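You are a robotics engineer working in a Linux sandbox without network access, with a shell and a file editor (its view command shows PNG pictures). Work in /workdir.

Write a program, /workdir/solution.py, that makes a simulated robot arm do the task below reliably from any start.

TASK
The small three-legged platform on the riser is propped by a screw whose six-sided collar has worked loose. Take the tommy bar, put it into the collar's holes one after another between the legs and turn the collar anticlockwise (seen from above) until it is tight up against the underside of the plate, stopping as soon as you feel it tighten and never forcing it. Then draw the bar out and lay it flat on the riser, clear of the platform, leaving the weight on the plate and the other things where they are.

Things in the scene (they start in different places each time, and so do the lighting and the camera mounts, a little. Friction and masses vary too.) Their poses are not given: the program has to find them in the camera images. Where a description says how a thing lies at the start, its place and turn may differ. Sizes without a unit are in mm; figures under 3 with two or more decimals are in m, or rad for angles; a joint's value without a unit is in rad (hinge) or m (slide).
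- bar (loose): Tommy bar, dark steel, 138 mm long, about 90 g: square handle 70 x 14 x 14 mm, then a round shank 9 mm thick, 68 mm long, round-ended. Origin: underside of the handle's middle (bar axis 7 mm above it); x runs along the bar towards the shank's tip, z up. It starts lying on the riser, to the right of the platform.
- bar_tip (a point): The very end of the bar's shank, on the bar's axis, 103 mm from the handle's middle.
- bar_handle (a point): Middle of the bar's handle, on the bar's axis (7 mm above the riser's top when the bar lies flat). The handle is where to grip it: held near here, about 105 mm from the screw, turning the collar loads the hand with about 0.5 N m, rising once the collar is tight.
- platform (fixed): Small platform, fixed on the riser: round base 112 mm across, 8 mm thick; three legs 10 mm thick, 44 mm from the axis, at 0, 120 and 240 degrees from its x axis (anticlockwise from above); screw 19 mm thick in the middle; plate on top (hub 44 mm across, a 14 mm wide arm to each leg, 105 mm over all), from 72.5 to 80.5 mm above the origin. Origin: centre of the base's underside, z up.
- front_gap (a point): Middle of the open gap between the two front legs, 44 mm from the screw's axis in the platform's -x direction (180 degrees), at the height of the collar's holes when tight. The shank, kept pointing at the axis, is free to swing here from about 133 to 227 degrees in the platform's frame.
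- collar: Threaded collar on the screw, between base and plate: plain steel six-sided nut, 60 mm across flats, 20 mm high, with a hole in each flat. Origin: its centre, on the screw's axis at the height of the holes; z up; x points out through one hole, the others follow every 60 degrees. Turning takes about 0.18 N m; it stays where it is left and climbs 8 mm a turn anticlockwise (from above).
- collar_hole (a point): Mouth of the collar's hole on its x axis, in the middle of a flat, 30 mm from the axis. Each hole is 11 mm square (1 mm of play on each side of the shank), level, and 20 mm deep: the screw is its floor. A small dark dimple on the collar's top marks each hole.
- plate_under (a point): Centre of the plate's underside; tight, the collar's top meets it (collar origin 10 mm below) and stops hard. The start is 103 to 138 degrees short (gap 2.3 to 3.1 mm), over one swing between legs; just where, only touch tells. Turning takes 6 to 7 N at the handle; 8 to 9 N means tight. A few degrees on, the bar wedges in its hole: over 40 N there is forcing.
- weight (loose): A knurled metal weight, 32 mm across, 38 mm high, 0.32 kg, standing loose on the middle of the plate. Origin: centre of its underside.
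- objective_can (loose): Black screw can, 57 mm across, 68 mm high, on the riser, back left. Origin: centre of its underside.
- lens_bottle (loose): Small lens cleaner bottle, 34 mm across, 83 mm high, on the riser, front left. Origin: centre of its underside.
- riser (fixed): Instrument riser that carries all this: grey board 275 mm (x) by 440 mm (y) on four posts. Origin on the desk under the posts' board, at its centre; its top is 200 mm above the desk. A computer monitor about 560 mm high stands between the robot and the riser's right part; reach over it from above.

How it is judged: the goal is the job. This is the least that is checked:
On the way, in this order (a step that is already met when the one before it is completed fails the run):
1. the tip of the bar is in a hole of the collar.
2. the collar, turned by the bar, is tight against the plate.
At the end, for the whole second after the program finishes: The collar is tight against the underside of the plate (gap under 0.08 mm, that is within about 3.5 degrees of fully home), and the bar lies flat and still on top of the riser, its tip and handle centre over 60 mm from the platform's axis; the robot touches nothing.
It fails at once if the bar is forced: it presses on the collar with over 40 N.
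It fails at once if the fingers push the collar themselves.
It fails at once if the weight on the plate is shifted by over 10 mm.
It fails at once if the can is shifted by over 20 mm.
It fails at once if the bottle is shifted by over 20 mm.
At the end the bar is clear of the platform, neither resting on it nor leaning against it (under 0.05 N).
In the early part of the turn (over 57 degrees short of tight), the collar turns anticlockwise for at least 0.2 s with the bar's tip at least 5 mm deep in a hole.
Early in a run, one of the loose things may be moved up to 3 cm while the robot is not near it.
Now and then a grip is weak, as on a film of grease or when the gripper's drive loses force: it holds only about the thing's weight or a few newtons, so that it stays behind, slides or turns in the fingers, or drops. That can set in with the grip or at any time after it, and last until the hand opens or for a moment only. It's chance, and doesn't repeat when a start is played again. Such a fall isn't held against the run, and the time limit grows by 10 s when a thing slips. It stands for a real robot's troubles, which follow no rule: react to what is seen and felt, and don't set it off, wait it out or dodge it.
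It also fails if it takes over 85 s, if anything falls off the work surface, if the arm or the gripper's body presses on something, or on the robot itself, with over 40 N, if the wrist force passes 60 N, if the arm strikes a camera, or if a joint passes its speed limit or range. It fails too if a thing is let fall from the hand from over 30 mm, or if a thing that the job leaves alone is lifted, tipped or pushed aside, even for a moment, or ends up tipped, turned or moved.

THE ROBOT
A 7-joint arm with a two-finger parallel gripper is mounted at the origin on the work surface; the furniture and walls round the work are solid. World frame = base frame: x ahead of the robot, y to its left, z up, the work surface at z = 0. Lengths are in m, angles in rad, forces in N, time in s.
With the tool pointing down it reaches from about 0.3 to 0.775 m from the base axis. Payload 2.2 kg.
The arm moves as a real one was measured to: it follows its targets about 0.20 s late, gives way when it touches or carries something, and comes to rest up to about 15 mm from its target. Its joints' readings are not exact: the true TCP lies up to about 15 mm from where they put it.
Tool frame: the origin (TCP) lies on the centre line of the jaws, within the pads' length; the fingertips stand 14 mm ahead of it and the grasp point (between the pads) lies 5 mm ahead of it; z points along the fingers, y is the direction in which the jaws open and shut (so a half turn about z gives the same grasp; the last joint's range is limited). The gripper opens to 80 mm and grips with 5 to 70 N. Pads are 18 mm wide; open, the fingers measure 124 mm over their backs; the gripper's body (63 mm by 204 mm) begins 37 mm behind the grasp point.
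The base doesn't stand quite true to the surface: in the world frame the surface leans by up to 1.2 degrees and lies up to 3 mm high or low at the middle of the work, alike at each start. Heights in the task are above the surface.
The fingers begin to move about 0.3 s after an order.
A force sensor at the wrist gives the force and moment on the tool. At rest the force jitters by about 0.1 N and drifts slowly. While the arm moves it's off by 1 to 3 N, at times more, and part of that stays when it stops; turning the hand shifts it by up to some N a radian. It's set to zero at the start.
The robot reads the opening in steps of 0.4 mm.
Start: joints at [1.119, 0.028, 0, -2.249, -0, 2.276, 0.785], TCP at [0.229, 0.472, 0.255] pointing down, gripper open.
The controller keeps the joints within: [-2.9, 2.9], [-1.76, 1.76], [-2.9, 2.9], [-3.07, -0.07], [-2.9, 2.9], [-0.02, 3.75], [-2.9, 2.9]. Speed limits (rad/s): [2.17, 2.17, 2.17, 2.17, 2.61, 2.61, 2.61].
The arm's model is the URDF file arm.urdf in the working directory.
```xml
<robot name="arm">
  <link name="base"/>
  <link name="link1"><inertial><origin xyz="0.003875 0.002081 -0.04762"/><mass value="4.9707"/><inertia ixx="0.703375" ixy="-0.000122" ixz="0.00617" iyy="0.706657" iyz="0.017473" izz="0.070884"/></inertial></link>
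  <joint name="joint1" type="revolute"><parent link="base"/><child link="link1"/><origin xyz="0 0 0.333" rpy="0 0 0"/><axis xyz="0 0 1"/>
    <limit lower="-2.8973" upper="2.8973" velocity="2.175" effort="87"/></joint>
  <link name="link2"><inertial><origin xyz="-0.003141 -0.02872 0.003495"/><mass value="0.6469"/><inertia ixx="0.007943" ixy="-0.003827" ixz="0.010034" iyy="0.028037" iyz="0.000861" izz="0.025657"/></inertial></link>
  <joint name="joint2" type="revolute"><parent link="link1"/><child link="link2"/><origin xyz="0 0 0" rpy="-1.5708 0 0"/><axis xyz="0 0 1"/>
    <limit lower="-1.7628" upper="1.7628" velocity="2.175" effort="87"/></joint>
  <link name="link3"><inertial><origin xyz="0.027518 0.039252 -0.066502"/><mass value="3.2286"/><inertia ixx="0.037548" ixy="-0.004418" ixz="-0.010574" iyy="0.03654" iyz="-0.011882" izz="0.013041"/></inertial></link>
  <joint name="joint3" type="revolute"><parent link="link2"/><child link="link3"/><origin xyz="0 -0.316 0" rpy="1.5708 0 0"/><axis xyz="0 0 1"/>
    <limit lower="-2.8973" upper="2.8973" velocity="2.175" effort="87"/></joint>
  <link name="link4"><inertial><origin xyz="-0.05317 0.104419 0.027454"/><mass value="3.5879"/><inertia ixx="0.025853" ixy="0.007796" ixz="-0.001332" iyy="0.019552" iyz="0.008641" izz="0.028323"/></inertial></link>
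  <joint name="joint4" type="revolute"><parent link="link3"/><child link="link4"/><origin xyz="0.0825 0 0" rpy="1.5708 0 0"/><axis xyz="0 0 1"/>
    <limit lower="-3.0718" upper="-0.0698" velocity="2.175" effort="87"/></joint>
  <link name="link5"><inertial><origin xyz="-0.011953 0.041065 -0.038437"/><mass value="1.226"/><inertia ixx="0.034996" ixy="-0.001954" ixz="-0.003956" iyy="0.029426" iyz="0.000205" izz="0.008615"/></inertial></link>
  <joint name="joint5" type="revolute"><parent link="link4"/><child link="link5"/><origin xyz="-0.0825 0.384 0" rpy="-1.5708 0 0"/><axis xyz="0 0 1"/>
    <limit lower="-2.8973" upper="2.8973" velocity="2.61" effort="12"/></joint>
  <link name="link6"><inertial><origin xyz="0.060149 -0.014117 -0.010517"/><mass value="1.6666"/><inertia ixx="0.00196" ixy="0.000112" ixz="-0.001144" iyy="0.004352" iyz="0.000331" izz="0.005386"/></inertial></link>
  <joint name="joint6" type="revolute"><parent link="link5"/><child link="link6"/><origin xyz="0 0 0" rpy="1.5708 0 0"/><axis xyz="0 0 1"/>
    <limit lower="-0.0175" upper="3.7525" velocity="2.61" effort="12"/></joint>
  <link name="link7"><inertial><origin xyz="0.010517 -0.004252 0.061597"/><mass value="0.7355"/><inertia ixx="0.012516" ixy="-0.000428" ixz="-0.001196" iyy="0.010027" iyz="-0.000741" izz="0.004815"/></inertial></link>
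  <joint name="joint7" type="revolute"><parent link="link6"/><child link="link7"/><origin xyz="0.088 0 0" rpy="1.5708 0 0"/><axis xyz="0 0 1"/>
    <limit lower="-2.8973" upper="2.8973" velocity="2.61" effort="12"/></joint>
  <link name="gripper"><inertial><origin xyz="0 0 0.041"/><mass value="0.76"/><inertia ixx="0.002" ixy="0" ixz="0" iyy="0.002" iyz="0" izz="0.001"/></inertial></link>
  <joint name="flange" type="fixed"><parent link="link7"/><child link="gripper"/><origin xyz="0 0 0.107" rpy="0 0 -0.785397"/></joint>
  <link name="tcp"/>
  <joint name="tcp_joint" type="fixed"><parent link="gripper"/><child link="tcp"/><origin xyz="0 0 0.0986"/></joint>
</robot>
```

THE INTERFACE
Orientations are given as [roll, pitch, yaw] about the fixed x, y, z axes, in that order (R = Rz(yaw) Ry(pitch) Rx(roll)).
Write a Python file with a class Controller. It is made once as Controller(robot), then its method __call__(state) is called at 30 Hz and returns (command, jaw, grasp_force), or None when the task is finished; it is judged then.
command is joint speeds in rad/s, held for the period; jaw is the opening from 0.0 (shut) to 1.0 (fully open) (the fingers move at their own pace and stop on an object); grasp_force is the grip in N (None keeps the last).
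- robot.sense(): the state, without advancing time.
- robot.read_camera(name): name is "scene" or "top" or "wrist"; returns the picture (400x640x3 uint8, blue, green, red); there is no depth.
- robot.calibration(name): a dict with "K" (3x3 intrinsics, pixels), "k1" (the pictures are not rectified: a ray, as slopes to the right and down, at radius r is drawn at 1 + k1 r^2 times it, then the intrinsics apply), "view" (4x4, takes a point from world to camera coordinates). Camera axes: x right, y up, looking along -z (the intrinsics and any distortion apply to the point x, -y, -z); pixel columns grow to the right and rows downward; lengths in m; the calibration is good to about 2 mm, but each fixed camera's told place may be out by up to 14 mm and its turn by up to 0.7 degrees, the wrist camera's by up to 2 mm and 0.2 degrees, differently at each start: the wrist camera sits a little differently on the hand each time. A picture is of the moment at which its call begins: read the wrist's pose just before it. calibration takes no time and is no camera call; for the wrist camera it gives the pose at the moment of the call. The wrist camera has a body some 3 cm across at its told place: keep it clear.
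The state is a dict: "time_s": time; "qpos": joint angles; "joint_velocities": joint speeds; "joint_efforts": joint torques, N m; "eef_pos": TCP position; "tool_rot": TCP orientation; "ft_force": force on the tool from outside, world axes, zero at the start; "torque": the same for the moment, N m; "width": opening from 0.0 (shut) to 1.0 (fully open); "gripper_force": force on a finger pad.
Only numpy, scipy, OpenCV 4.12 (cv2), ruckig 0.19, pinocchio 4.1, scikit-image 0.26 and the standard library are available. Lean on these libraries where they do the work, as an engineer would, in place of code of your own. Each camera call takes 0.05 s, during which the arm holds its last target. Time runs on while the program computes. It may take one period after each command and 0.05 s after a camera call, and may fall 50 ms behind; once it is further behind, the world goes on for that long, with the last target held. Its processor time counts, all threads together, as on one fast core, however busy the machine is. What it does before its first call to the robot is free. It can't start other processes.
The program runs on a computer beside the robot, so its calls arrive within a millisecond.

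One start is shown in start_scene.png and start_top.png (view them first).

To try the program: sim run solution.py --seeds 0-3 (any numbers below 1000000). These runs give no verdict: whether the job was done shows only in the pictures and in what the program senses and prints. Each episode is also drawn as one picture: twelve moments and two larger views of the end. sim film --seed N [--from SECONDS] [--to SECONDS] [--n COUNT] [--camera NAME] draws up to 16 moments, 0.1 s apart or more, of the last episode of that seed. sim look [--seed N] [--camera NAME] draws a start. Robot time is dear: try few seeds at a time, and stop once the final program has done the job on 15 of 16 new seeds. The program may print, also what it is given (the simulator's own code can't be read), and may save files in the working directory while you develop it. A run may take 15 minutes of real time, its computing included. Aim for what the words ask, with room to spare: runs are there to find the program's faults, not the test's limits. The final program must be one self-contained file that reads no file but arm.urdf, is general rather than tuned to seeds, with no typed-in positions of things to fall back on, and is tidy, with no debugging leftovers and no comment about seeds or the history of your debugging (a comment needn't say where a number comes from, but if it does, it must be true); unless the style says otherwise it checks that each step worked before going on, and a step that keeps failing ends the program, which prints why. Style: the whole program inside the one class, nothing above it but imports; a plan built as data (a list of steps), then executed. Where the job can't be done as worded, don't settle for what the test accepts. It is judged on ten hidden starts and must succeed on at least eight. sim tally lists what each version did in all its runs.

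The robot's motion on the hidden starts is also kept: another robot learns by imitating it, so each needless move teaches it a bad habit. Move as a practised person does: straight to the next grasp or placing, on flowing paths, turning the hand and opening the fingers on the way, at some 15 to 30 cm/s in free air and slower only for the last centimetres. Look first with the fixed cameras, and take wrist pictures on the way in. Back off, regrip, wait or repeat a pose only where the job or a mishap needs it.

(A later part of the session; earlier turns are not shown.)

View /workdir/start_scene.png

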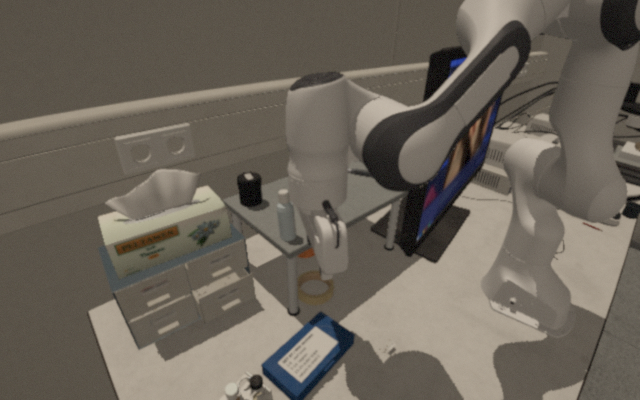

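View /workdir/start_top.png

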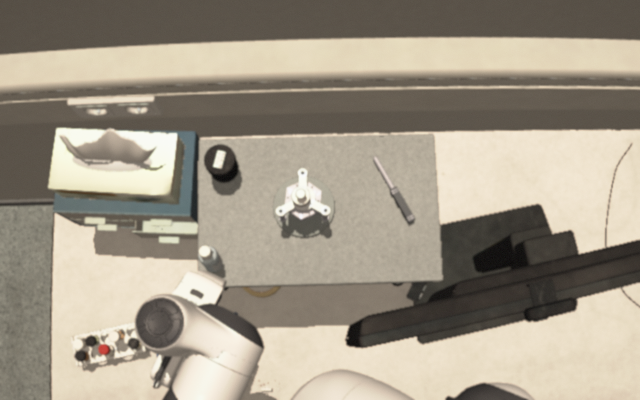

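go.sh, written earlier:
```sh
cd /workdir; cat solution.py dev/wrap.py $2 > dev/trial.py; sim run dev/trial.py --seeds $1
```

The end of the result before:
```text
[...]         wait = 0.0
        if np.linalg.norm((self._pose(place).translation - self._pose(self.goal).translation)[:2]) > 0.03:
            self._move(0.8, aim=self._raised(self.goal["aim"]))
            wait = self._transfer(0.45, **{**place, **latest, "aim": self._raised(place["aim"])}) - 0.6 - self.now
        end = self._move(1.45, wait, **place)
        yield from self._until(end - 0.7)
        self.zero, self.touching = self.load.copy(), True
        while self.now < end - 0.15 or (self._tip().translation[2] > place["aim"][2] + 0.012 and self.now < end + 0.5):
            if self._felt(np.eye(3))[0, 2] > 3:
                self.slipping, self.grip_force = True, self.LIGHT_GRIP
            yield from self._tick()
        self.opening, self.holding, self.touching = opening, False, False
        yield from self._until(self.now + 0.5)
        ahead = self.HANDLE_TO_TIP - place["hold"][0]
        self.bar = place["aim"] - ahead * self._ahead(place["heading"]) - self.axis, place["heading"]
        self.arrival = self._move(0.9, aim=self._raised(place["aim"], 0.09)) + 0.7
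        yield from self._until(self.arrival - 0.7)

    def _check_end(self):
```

```bash
cd /workdir && cat > dev/e12.py <<'E'
from dev.ed import Ed
e=Ed()
e.between("    def _choose_place(self","    def _at_hole",'''    def _choose_place(self, bar, hold=None):
        """Where to take the bar that lies at the pose bar or, if it is held with hold, where to lay it near there.

        The hand is set back, aside or askew only as far as it, the arm and the bar need the room; on taking, the
        closing fingers slide the bar to it. Returns the coordinates and the opening.
        """
        (middle, heading), taking = bar, hold is None
        bar_room = min(self._bar_room(*bar), 0.002) if taking else 0.014
        balls, best = np.vstack(self._balls()), (np.inf, None)
        options = itertools.product((0, 0.008, 0.016, 0.026), (0, -0.008, 0.008, -0.015, 0.015, -0.021),
                                    np.radians([0, 8, -8, 16]))
        for effort, behind, aside, askew in sorted((1.6 * b + abs(s) + 0.07 * abs(a), b, s, a) for b, s, a in options):
            if effort > best[0]:
                break
            if taking:
                hold = self._hold_at(self.GRIP_AHEAD - behind)
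            ahead = self.HANDLE_TO_TIP - hold[0]
            point = middle + pin.rpy.rpyToMatrix(0, 0, heading) @ [ahead if taking else ahead - behind, aside, 0]
            place = self._over(self.axis + point, heading + askew, hold)
            opening = min(0.04 + 2 * abs(aside) + 0.02 * abs(askew), 0.08) if taking else 0.034
            pose = self._pose(place)
            room = self._hand_room(pose, opening, balls)
            gap = self._bar_room(point - ahead * self._ahead(heading + askew), heading + askew)
            cost = effort + 20 * max(0.007 - room, 0) + 8 * max(bar_room - gap, 0)
            if cost < best[0]:
                cost += 3 * max(0.012 - self._monitor_room(pose), 0)
            if cost < best[0]:
                best = cost, (place, opening, room)
        place, opening, room = best[1]
        if room < -0.002 or self._monitor_room(self._pose(place)) < -0.015:
            raise self.Impasse("there is no room for the hand at the bar's place")
        return place, opening

''')
e.s=e.s.replace("self._choose_grasp()","self._choose_place(self.bar)")
e.rep('self._choose_place(self.home, [(0, latest["hold"])], 0.014, lambda aside, askew: 0.034)','self._choose_place(self.home, latest["hold"])')
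e.rep("- 0.005 * self.lean","- 0.01 * self.lean ** 2")
e.between("    def _next_hole(self","    def _carry",'''    def _next_hole(self, slack=np.radians(3)):
        """The heading of the hole that leaves the longest swing; it may lie outside the chosen range by slack."""
        first = self.first_heading - slack
        return first + (self._holes() - first) % self.HOLE_STEP

    def _aim_anew(self, height=None):
        """Steers the tip to the hole as it is known now, or to a better one; returns the time at which that is done."""
        heading = self.goal["heading"] + self._wrap(self._holes() - self.goal["heading"], self.HOLE_STEP)
        if not self.first_heading - np.radians(3) < heading < self.last_heading + np.radians(1):
            heading = self._next_hole()
        duration = 0.55 + abs(heading - self.goal["heading"])
        return self._move(duration, **self._at_hole(heading, self.TIP_OUT, height), **self._latest())

''')
e.rep('''        self._move(1.0, aim=self._raised(self.goal["aim"]))
        end = self._transfer(0.45, **self._at_hole(self._next_hole(), 0.02,''','''        heading = self._next_hole(np.radians(1.5))
        self._move(1.0, aim=self._raised(self.goal["aim"]))
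        end = self._transfer(0.45, **self._at_hole(heading, 0.02,''')
e.between("            stopped = (effort > limit","            wanted = np",'''            stopped = moving < 0.1 and (effort > limit or wedge > 0.25)
            hindered = force > max(effort + 6, 10)
            if stopped or hindered or bearing > finish - 0.005:
                break

''')
e.rep("        stopped = False\n","")
e.rep('''    def _check_end(self):
''','''    def _check_end(self):
        if not self.tight:
            raise self.Impasse("the collar has not come tight")
''')
e.save()
e=Ed('dev/a32.py');e.rep("c._choose_grasp()","c._choose_place(c.bar)")
e.rep("    R.append(","    c._choose_place(c.bar,c._hold_at(.015));c._choose_place(c.bar,gr['hold'])\n    R.append(");e.save()
E
python -m dev.e12; python -m dev.a32 | cut -c1-175| awk 'NR<7||/ 44\. /'; sed -n '/def _turn/,/def _withdraw/p' solution.py; sh dev/go.sh 35; sh dev/go.sh 29; sh dev/go.sh 10
```

```text
19. [446. 350.] yaw -6 bar [  21. -207.] 35 grip 88 open 40 mon 46 hand 58 | lean,first,last [  0.   0. -28.  33.] room 3.8 48ms
35. [453. 225.] yaw 13 bar [ -28. -126.] 15 grip 96 open 46 mon 31 hand 10 | lean,first,last [ 44. -25. -29.  32.] room 5.5 47ms
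20. [463. 318.] yaw 5 bar [ -15. -216.] 20 grip 88 open 40 mon 27 hand 57 | lean,first,last [ 15.   3. -17.  44.] room 8.2 47ms
24. [479. 317.] yaw 3 bar [ -11. -193.] 20 grip 88 open 40 mon 34 hand 37 | lean,first,last [  0.   0. -19.  42.] room 9.4 47ms
5.p [497. 273.] yaw -1 bar [ -51. -153.] 40 grip 88 open 40 mon 40 hand 34 | lean,first,last [ 26. -10. -31.  34.] room 11.9 47ms
27. [478. 301.] yaw -3 bar [ -66. -208.] 25 grip 88 open 40 mon 31 hand 64 | lean,first,last [ 15. -10. -28.  35.] room 11.9 47ms
37. [493. 227.] yaw 7 bar [ -66. -158.] 20 grip 88 open 40 mon 15 hand 31 | lean,first,last [ 44. -25. -35.  30.] room 17.5 47ms
    def _turn(self):
        """Pushes the collar round with a metered force until the swing ends or the collar stops.

        The bar is to bear on the hole's mouth only. A moment about the mouth means that the tip bears too,
        which multiplies the forces in the hole, so the hand is turned until that moment is gone.
        """
        began, finish = self.now, self.last_heading + self.HOLE_LAG
        height = self.goal["aim"][2] - self.axis[2] - self._hole_height()
        aside = (self.goal["aim"] - self.axis) * [1, 1, 0]
        pace = deque([self.goal["heading"]] * 5, 5)
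        track = deque(maxlen=8)
        force = rate = lag = ease = 0.0
        while True:
            mouth, bearing = self._mouth()
            self._note_hole(max(bearing - self.HOLE_LAG, self.hole))
            track.append(bearing)
            moving = (track[-1] - track[0]) / (len(track) * self.DT)
            hand = self._hand(self.state["qpos"], self.cal)
            felt, moment = self._felt(hand.rotation * [1, -1, -1])
            wedge = felt[1] * hand.actInv(mouth)[0] - moment[2]
            level = self._felt(pin.rpy.rpyToMatrix(0, 0, bearing))[0]
            effort = level[1]
            if moving > 0.2 and self.now > began + 1:
                self.efforts.append(effort)
            limit = max(np.median(self.efforts[-30:] or [0]) + 2.5, 8.5 if wedge > -0.05 else 12)
            if self.turned < self.LEAST_TURN - np.radians(10):
                limit = 13
            stopped = moving < 0.1 and (effort > limit or wedge > 0.25)
            hindered = force > max(effort + 6, 10)
            if stopped or hindered or bearing > finish - 0.005:
                break

            wanted = np.radians(32 if self.turned < self.LEAST_TURN - 0.25 else 22)
            rate = min(rate + 1.2 * self.DT * (self.now > began + 0.3), wanted, 0.12 + 3 * (finish - bearing))
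            if self.now < began + 0.44:
                pace[-1] += 0.3 * max(bearing - pace[-1], 0)
            leash = bearing + rate * self.LAG + 0.04 - pace[-1]
            pace.append(pace[-1] + np.clip(0.3 * leash, 0, rate * self.DT))
            force += self.DT * (14 if self.now < began + 0.44 else 65 * (pace[0] - bearing))
            lag += 0.3 * (pace[0] - bearing - lag)
            ease = np.clip(ease + 1.2 * self.DT * (wedge - np.clip(wedge, -0.04, 0.04)), -0.05, 0.1)
            height += 0.002 * self.DT * (level[2] - np.clip(level[2], -2, 2))
            aside *= 0.93
            heading = pace[-1] - lag - ease
            aim = aside + self.MOUTH_RADIUS * (self._ahead(heading) - self._ahead(pace[-1]))
            self.goal.update(heading=heading, aim=self.axis + aim + [0, 0, self._hole_height() + height])
            yield from self._tick(push=(force * self._ahead(bearing - np.pi / 2), mouth))

        self._move(0.3, heading=self.hole + 0.02, aim=np.r_[self.axis[:2], self.goal["aim"][2]])
        for share in np.linspace(0.85, 0, 7):
            yield from self._tick(push=(share * force * self._ahead(bearing - np.pi / 2), mouth))
        yield from self._check_hold()
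        if stopped and self.turned < self.LEAST_TURN - np.radians(10):
            raise self.Mishap("the collar sticks before it can be tight")
        self.tight = stopped

    def _withdraw(self):
seed 35: ran (31.72 s, 0.05 s of it while the program computed)
  peaks (forces smoothed over 0.04 s; joint_speed as a share of its limit): {'wrist_N': 11.18, 'joint_speed': 0.66}
  printed:
       see_bar 3.4 True [  -7.  -130.6    7.2] 18.8 room 58
       see_bar 4.1 True [  -6.7 -131.7    7.3] 18.1 room 60
       see_bar 30.3 True [  -7.5 -129.8    6.9] 34.1 room 40
    Done: the collar is tight after 143 degrees and the bar is laid down.
    0.0_survey(0) 0.1_set_out(0) 3.4_reach(0) 5.1_grip(0) 5.6_carry(0) 8.1_insert(0) 9.2_turn(0) 11.8_withdraw(39) 12.5_change_hole(39) 13.9_insert(39) 15.1_turn(39) 18.6_withdraw(98) 19.2_change_hole(98) 20.7_insert(98) 21.8_turn(98) 25.8_withdraw(143) 26.4_lay_down(143) 30.3_check_end(143) 30.3_check_end(143)
    shifts 6.0:0.04,0.82 7.0:0.02,-0.31 7.5:0.02,-1.00 9.2:0.02,0.25 11.8:-0.09,0.13 12.5:0.01,-0.71 13.7:0.02,0.17 15.1:0.02,-0.12 18.6:-0.07,0.09 19.2:0.03,-0.50 20.4:0.02,0.21 21.8:0.03,-0.08 25.8:-0.09,0.80 26.4:0.10,0.24
    collar 2.7:0[-7.1,-6.1,-7.7] 3.0:-7[-0.2,1.0,0.8,-0.5] 3.2:-7[0.2,-0.2,-0.2,0.6] 6.0:-7[] 7.0:-7[0.1,0.2,0.0,1.3,0.3,0.2] 7.5:-7[] 9.2:*-7[] 11.8:*-28[] 12.5:*-28[] 13.7:-28[] 15.1:*-28[] 18.6:*-28[-1.8] 19.2:*-29[] 20.4:-29[] 21.8:*-29[] 25.8:*16[] 26.4:*16[]
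    hold [108.8   0.1   9.   -0.1   0. ] cal [-0.   0.6 -0.2  0.3 -0.7  1.3  1.3 -0.3 -0.5  0.5 -1.7 -1.8 -0.3  0.1  0.6 -1.7  0.   2.2 -4.4 -3.5] [446.5 226.1 202.2]
    innov 2.5:3/10.4 2.7:3/2.0 3.0:3/1.2 3.2:3/2.3 7.0:2/10.6 11.8:1/8.6 15.1:1/17.1 18.6:1/0.2 21.8:1/4.9 25.8:1/1.3
    swing [ 44.  -25.  -28.8  32.3] loose {'can': array([ 82., 154.]), 'bottle': array([-120.,  191.])} monitor [207.7 210.3] [ 13.8 -99. ]
    saved 16
seed 35 drawn, picture: /workdir/pics/film_20_35.png
1 run
seed 29: ran (35.73 s, 0.05 s of it while the program computed)
  peaks (forces smoothed over 0.04 s; joint_speed as a share of its limit): {'wrist_N': 7.66, 'joint_speed': 0.7}
  printed:
       see_bar 3.4 True [   3.8 -211.9    7.6] 38.1 room 108
       see_bar 4.2 True [   4.1 -212.2    7.2] 36.8 room 111
    check_end: the collar has not come tight; giving up.
    0.0_survey(0) 0.1_set_out(0) 3.4_reach(0) 5.2_grip(0) 5.4_carry(0) 8.1_insert(0) 9.3_turn(-0) 12.2_withdraw(50) 12.8_change_hole(50) 14.1_insert(50) 15.2_turn(50) 15.8_withdraw(53) 16.5_change_hole(53) 17.7_insert(53) 18.8_turn(53) 22.4_withdraw(111) 23.1_change_hole(111) 24.3_insert(111) 25.5_turn(111) 26.2_withdraw(113) 26.8_change_hole(113) 28.1_insert(113) 29.2_turn(113) 29.8_withdraw(113) 30.4_lay_down(113) 34.4_lay_down(113)
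    shifts 5.8:0.01,-0.01 7.0:-0.01,0.13 7.6:-0.00,0.00 9.3:0.01,0.13 12.2:0.24,0.93 12.8:0.33,0.50 13.8:0.33,0.26 15.2:0.39,0.28 15.8:0.28,0.26 16.5:0.33,0.08 17.4:0.32,0.16 18.8:0.39,0.02 22.4:0.34,0.09 23.1:0.34,0.00 24.1:0.34,0.00 25.5:0.41,0.03 26.2:0.25,0.07 26.8:0.34,-0.00 27.8:0.34,-0.02 29.2:0.38,0.04 29.8:0.28,0.03 30.4:0.34,-0.03
    collar 2.5:0[-19.3,-19.8,-20.7,-20.5] 2.8:-20[] 3.0:-20[] 5.8:-20[] 7.0:-20[2.6] 7.6:-20[-0.5] 9.3:*-20[-0.3] 12.2:*-23[-6.4,-6.4] 12.8:*-30[] 13.8:-30[] 15.2:*-30[0.7,0.1,0.1] 15.8:*-23[-3.6,-3.8,10.8] 16.5:*-27[] 17.4:-27[] 18.8:*-27[0.2,-0.1,1.1] 22.4:*-23[-5.5,-6.1,-6.0] 23.1:*-29[-0.6] 24.1:-29[] 25.5:*-29[0.5,-0.1,0.1] 26.2:*-23[-4.7,-4.7] 26.8:*-27[] 27.8:-27[] 29.2:*-27[0.5,0.0,0.1] 29.8:*-23[-3.4,-4.0,-4.0] 30.4:*-27[]
    hold [88.3 -1.  10.   0.2  0. ] cal [  0.1  -0.1  -0.1  -0.3  -0.6  -0.3   2.4  -0.1   0.1   0.2  -1.3  -0.5  -0.3  -0.5   1.    3.3  -1.9   1.9 -12.2   5.3] [429.2 315.9 201.9]
    innov 2.3:3/40.6 2.5:3/1.3 2.8:3/6.9 3.0:3/3.4 7.0:3/1.0 7.6:1/3.1 9.3:1/0.8 12.2:1/5.7 12.8:1/0.1 13.8:1/0.9 15.2:1/0.9 15.8:1/0.4 16.5:1/0.5 18.8:1/1.6 22.4:1/0.6 23.1:1/0.3 24.1:1/0.6 25.5:1/0.9 26.2:1/0.3 26.8:1/0.4 27.8:1/0.9 29.2:1/0.5 29.8:1/0.2 30.4:1/0.1
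    swing [ 15.    3.  -24.3  36.9] loose {'can': array([68., 98.]), 'bottle': array([-84., 104.])} monitor [214.3 210.1] [ 16.6 -98.6]
    saved 17
seed 29 drawn, picture: /workdir/pics/film_21_29.png
1 run
seed 10: ran (35.53 s, 0.06 s of it while the program computed)
  peaks (forces smoothed over 0.04 s; joint_speed as a share of its limit): {'wrist_N': 9.73, 'joint_speed': 0.75}
  printed:
       see_bar 3.4 True [ -17.2 -143.7    7.2] 31.9 room 50
       see_bar 4.2 True [ -17.  -144.4    7.3] 31.9 room 51
       see_bar 34.1 True [ -15.9 -145.2    7. ] 37.8 room 42
    Done: the collar is tight after 133 degrees and the bar is laid down.
    0.0_survey(0) 0.1_set_out(0) 3.4_reach(0) 5.2_grip(0) 5.4_carry(0) 7.8_insert(0) 8.9_turn(-1) 10.7_withdraw(14) 11.3_change_hole(14) 12.7_insert(14) 13.8_turn(14) 17.1_withdraw(72) 17.8_change_hole(72) 19.1_insert(72) 20.3_turn(72) 24.1_withdraw(131) 24.8_change_hole(131) 26.1_insert(131) 27.3_turn(131) 29.1_withdraw(133) 29.7_lay_down(133) 34.1_check_end(133) 34.1_check_end(133)
    shifts 5.8:-0.06,-0.31 6.7:-0.04,0.03 7.2:-0.04,-0.12 8.9:-0.06,0.36 10.7:0.10,0.39 11.3:0.11,0.32 12.4:0.13,0.05 13.8:0.16,0.02 17.1:0.11,0.13 17.8:0.12,0.12 18.9:0.13,-0.17 20.3:0.16,0.00 24.1:0.12,0.13 24.8:0.11,0.10 25.9:0.13,-0.07 27.3:0.15,-0.04 29.1:0.19,0.05 29.7:0.15,-0.08
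    collar 2.7:0[3.1,4.8] 3.0:4[0.9,0.4,-0.3] 3.2:4[-0.3,-0.3,0.3] 5.8:4[] 6.7:4[-0.1,0.2] 7.2:4[-0.6] 8.9:*4[-0.9] 10.7:*15[3.3,4.2] 11.3:*18[] 12.4:18[] 13.8:*18[0.4,0.1] 17.1:*14[3.0,2.0] 17.8:*16[] 18.9:16[] 20.3:*16[0.6,0.2,1.2] 24.1:*14[1.2,1.8] 24.8:*15[] 25.9:15[] 27.3:*15[0.2,0.1,0.8] 29.1:*16[1.3,1.1,1.6] 29.7:*17[]
    hold [89.3  0.2  9.4 -0.6  0. ] cal [ 0.   0.7  0.2  0.5  0.1  1.2  1.4  0.5 -0.7  0.6 -0.1 -1.2 -1.2 -0.4  0.6  0.2 -4.2  1.7  7.3 -4.2] [469.6 218.3 201.7]
    innov 2.5:3/23.9 2.7:3/0.6 3.0:3/1.4 3.2:3/0.9 6.7:2/5.7 7.2:1/1.4 8.9:1/2.9 10.7:1/2.5 11.3:1/0.7 13.8:1/7.9 17.1:1/0.5 17.8:1/0.7 20.3:1/0.3 24.1:1/0.7 24.8:1/0.5 27.3:1/0.1 29.1:1/1.2 29.7:1/1.1
    swing [ 26.  -25.  -47.   14.1] loose {'can': array([ 70., 212.]), 'bottle': array([-95., 223.])} monitor [214.7 209.7] [ 11.5 -99.3]
    saved 18
seed 10 drawn, picture: /workdir/pics/film_22_10.png
1 run
```

```bash
cd /workdir && python -m dev.show 17 8 24; python -m dev.a10 17 "[(8.8,12.9)]" 4; python -m dev.a10 18 "[(8.6,11.4)]" 4; python -m dev.a16 17 "[9,10,11,12,14,15]"
```

```text
8.93 [ 0.5 -0.2 -1.1] [ 0.05 -0.01 -0.01] back 22.3 side -0.8 z 59.6 [ -0.   -0.1 -20.3] ref -20.1 13.4 
9.07 [ 0.1 -0.7 -0.9] [ 0.07 -0.01 -0.  ] back 17.5 side -0.8 z 59.6 [ -0.   -0.2 -20.3] ref -20.1 13.4 
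9.20 [ 0.3 -0.2 -1. ] [0.08 0.01 0.  ] back 14.8 side -0.8 z 59.5 [ -0.   -0.2 -20.3] ref -20.1 13.4 
9.35 [ 0.1 -0.3 -0.9] [ 0.08  0.   -0.01] back 14.0 side -0.8 z 59.6 [ -0.   -0.2 -20.3] ref -18.6 13.4 0.9
9.45 [ 0.3 -1.2 -0.5] [0.02 0.01 0.03] back 13.9 side -0.4 z 59.4 [ -0.   -0.2 -19.7] ref -18.3 13.4 2.3
9.48 [-0.1 -0.2 -0.8] [ 0.14  0.01 -0.04] back 13.8 side -0.5 z 59.2 [  0.   -0.1 -19.4] ref -18.2 13.4 2.8
9.72 [-0.5  3.  -0.4] [0.84 0.1  0.29] back 13.1 side -0.5 z 58.5 [  0.   -0.  -17.2] ref -15.2 13.4 5.5
9.75 [-0.4  4.2 -0.5] [0.98 0.1  0.27] back 13.1 side -0.5 z 58.5 [  0.1  -0.  -16.9] ref -14.6 13.4 5.5
9.85 [-0.1  4.7 -0.8] [1.13 0.02 0.33] back 13.3 side 0.0 z 58.6 [  0.1   0.  -15.5] ref -13.0 13.4 5.4
9.88 [-0.1  5.  -0.4] [1.15 0.02 0.33] back 13.3 side 0.3 z 58.6 [  0.1   0.  -14.9] ref -12.4 13.4 5.3
10.12 [ 0.9  5.7 -1. ] [ 1.38 -0.09  0.44] back 13.5 side 1.8 z 58.7 [  0.2  -0.  -11. ] ref -11.0 13.4 5.8
10.15 [ 1.   6.1 -1.3] [ 1.39 -0.12  0.45] back 13.5 side 1.8 z 58.7 [  0.3  -0.  -10.8] ref -11.2 13.4 5.9
10.25 [ 1.   6.1 -1.1] [ 1.45 -0.14  0.43] back 13.5 side 1.2 z 58.7 [  0.2  -0.  -11.1] ref -11.5 13.4 6.4
10.28 [ 1.  6. -1.] [ 1.45 -0.16  0.42] back 13.5 side 1.0 z 58.7 [  0.2  -0.  -11.2] ref -11.4 13.4 6.6
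10.52 [-0.3  7.1 -1.4] [1.62 0.08 0.43] back 13.1 side -1.5 z 58.7 [  0.1  -0.  -10.7] ref -6.2 13.4 7.5
10.55 [-0.4  7.2 -0.9] [1.62 0.07 0.43] back 13.1 side -1.6 z 58.8 [ 0.1 -0.  -9.8] ref -4.8 13.4 7.6
10.65 [-0.5  6.5 -1.5] [1.57 0.02 0.48] back 13.1 side -1.7 z 58.8 [ 0.1  0.  -6.3] ref -0.4 13.4 7.6
10.68 [-0.4  6.1 -0.8] [1.56 0.06 0.46] back 13.1 side -1.6 z 58.9 [ 0.2  0.1 -5.1] ref 1.1 13.4 7.6
10.92 [ 0.3  5.4 -1. ] [1.49 0.01 0.47] back 13.2 side -0.6 z 59.1 [0.1 0.  4.5] ref 9.6 13.4 7.4
10.95 [-0.2  6.2 -1.3] [ 1.49 -0.    0.46] back 13.2 side -0.4 z 59.1 [-0.1  0.   5.7] ref 10.6 13.4 7.4
11.05 [ 0.5  6.3 -0.9] [ 1.52 -0.03  0.47] back 13.3 side -0.0 z 59.2 [-0.7 -0.   9.2] ref 13.5 13.4 7.4
11.08 [ 0.7  6.4 -1.5] [ 1.51 -0.06  0.45] back 13.3 side 0.0 z 59.3 [-1.  -0.1 10.2] ref 14.3 13.4 7.4
11.32 [-0.3  6.3 -0.3] [1.63 0.08 0.48] back 13.2 side -0.6 z 59.4 [-3.2 -0.  16.8] ref 21.7 13.4 7.4
11.35 [ 0.2  6.2 -0.1] [1.65 0.07 0.48] back 13.2 side -0.7 z 59.4 [-3.7 -0.  17.9] ref 22.9 13.4 7.4
11.45 [ 0.4  5.5 -1.1] [1.66 0.05 0.49] back 13.2 side -0.7 z 59.5 [-5.3 -0.  21.3] ref 26.5 13.4 7.3
11.48 [-0.1  5.5 -1.1] [1.67 0.06 0.48] back 13.2 side -0.6 z 59.5 [-5.9 -0.  22.5] ref 27.6 13.4 7.2
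11.72 [0.5 7.  0.2] [ 1.76 -0.01  0.48] back 13.3 side 0.0 z 59.6 [-9.7 -0.1 30.3] ref 34.5 13.4 7.1
11.75 [ 0.   7.1 -0.1] [ 1.78 -0.    0.49] back 13.3 side 0.1 z 59.6 [-10.2  -0.1  31.3] ref 35.4 13.4 7.1
11.85 [-0.2  4.8 -1.2] [ 1.36 -0.09  0.29] back 13.3 side -0.4 z 59.8 [-11.4  -0.2  34.1] ref 38.0 13.4 7.1
11.88 [-0.6  4.2 -0.8] [1.09 0.01 0.22] back 13.4 side -1.6 z 60.1 [-11.9  -0.2  34.8] ref 39.2 14.1 7.0
12.12 [-0.2  2.8 -0. ] [ 1.04 -0.01  0.22] back 13.9 side -2.5 z 60.4 [-13.4  -0.1  38.9] ref 38.1 13.4 
12.15 [-0.4  1.7 -0.1] [0.82 0.05 0.15] back 13.8 side -2.1 z 60.4 [-13.4  -0.1  38.7] ref 37.9 13.4 
12.27 [-0.3 -1.1 -1.3] [ 0.21  0.1  -0.09] back 13.1 side -0.9 z 60.2 [-13.2  -0.2  37.9] ref 36.8 13.4 
12.40 [ 0.3 -1.9 -1.4] [ 0.1  -0.06  0.04] back 13.6 side -1.5 z 60.2 [-12.8  -0.3  36.8] ref 31.3 13.4 
12.53 [ 0.7 -0.7 -1.2] [ 0.03  0.06 -0.22] back 17.3 side -2.6 z 60.3 [-10.6  -0.3  31.2] ref 30.3 13.4 
12.67 [ 0.7 -2.4 -1.2] [-0.14 -0.05 -0.19] back 22.6 side -2.9 z 60.8 [-9.9 -0.4 30.3] ref 30.3 13.4 
12.80 [ 0.3 -0.5 -1.6] [ 0.28  0.02 -0.01] back 29.9 side -2.4 z 60.3 [-9.5 -0.3 30.1] ref 30.3 13.4 
8.67 [-0.3  1.  -0.5] [0.77 0.04 0.08] back 19.3 side 1.2 z 59.6 [-18.7  -0.1   4.1] ref 4.2 13.4 
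8.80 [-0.4  1.2 -1.1] [ 0.8  -0.01  0.07] back 15.9 side 1.1 z 59.6 [-18.7  -0.1   4.1] ref 4.2 13.4 
9.05 [-1.2  1.8 -1. ] [0.66 0.1  0.16] back 14.3 side 1.2 z 59.4 [-18.6  -0.1   4.1] ref 2.3 13.4 1.9
9.08 [-0.2  2.2 -0.3] [1.07 0.08 0.09] back 13.8 side 0.9 z 59.5 [-18.2  -0.2   3.6] ref 2.2 13.4 2.3
9.32 [ 0.3  3.9 -0.2] [ 1.31 -0.13  0.27] back 13.4 side -0.0 z 59.1 [-17.2  -0.1   2.5] ref 3.3 13.4 5.6
9.35 [-0.   4.3  0. ] [ 1.42 -0.06  0.33] back 13.4 side -0.2 z 59.2 [-17.3  -0.1   2.6] ref 3.8 13.4 5.6
9.45 [-0.7  6.   0.6] [1.82 0.03 0.44] back 13.5 side -0.5 z 59.0 [-17.8   0.    3.2] ref 5.8 13.4 5.8
9.48 [-1.   5.5  0.5] [1.83 0.05 0.45] back 13.5 side -0.4 z 58.9 [-18.2   0.1   3.7] ref 6.6 13.4 5.8
9.72 [0.  6.7 1.6] [ 2.   -0.13  0.47] back 13.9 side 1.1 z 58.6 [-21.3  -0.    8.1] ref 8.9 13.4 6.4
9.75 [-0.1  6.6  1.4] [ 2.03 -0.15  0.48] back 13.9 side 1.2 z 58.6 [-21.5  -0.    8.4] ref 8.8 13.4 6.5
9.85 [1.1 6.9 1.8] [ 2.03 -0.42  0.49] back 13.9 side 0.7 z 58.5 [-21.7  -0.1   8.7] ref 9.2 13.4 7.0
9.88 [0.2 7.2 1.7] [ 2.11 -0.25  0.47] back 13.9 side 0.6 z 58.6 [-21.7  -0.1   8.7] ref 9.4 13.4 7.2
10.12 [-0.8  7.9  2.5] [ 2.33 -0.11  0.59] back 13.7 side -0.7 z 58.4 [-23.1   0.1  11.1] ref 14.2 13.4 8.0
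10.15 [-0.5  7.7  2.4] [ 2.33 -0.17  0.59] back 13.7 side -0.7 z 58.4 [-23.5   0.1  11.9] ref 14.9 13.4 8.1
10.25 [-0.9  7.5  2.2] [ 2.35 -0.18  0.6 ] back 13.7 side -0.7 z 58.4 [-24.4   0.   14. ] ref 16.8 13.4 8.3
10.28 [-0.5  7.9  2.5] [ 2.35 -0.18  0.6 ] back 13.7 side -0.7 z 58.4 [-24.7   0.   14.6] ref 17.5 13.4 8.4
10.52 [0.6 6.2 1. ] [ 2.21 -0.47  0.63] back 13.6 side -2.5 z 58.7 [-25.9   0.   18.8] ref 18.5 13.4 
10.55 [0.2 7.1 1.9] [ 2.23 -0.22  0.53] back 13.5 side -2.3 z 58.7 [-25.9   0.1  18.9] ref 17.9 13.4 
10.65 [-0.5  1.8 -0.3] [ 1.05 -0.06  0.14] back 13.3 side -0.9 z 58.5 [-25.8  -0.   18.3] ref 16.1 13.4 
10.68 [-0.7  0.6 -0.9] [ 0.81 -0.04  0.02] back 13.7 side -0.9 z 58.0 [-25.7  -0.1  17.7] ref 15.8 13.4 
10.80 [ 0.1 -0.1 -0.6] [ 0.66  0.02 -0.04] back 13.8 side 0.2 z 58.3 [-25.2  -0.3  15.9] ref 16.4 13.4 
10.93 [ 0.6  0.8 -0.8] [ 0.78 -0.03  0.01] back 14.2 side 0.1 z 58.7 [-25.2  -0.2  16.1] ref 17.8 13.4 
11.07 [ 0.   0.3 -1.3] [ 0.71 -0.05  0.02] back 17.6 side -0.1 z 58.6 [-25.4  -0.1  17.5] ref 17.9 13.4 
11.20 [ 0.2  0.5 -0.8] [ 0.76 -0.01  0.01] back 25.3 side 0.2 z 58.0 [-25.4  -0.   17.7] ref 17.9 13.4 
11.33 [-0.4 -0.  -0.5] [0.74 0.02 0.01] back 33.0 side 1.5 z 58.6 [-25.4  -0.1  17.8] ref 17.9 13.4
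```

View /workdir/dev/w.png

View /workdir/dev/t.png

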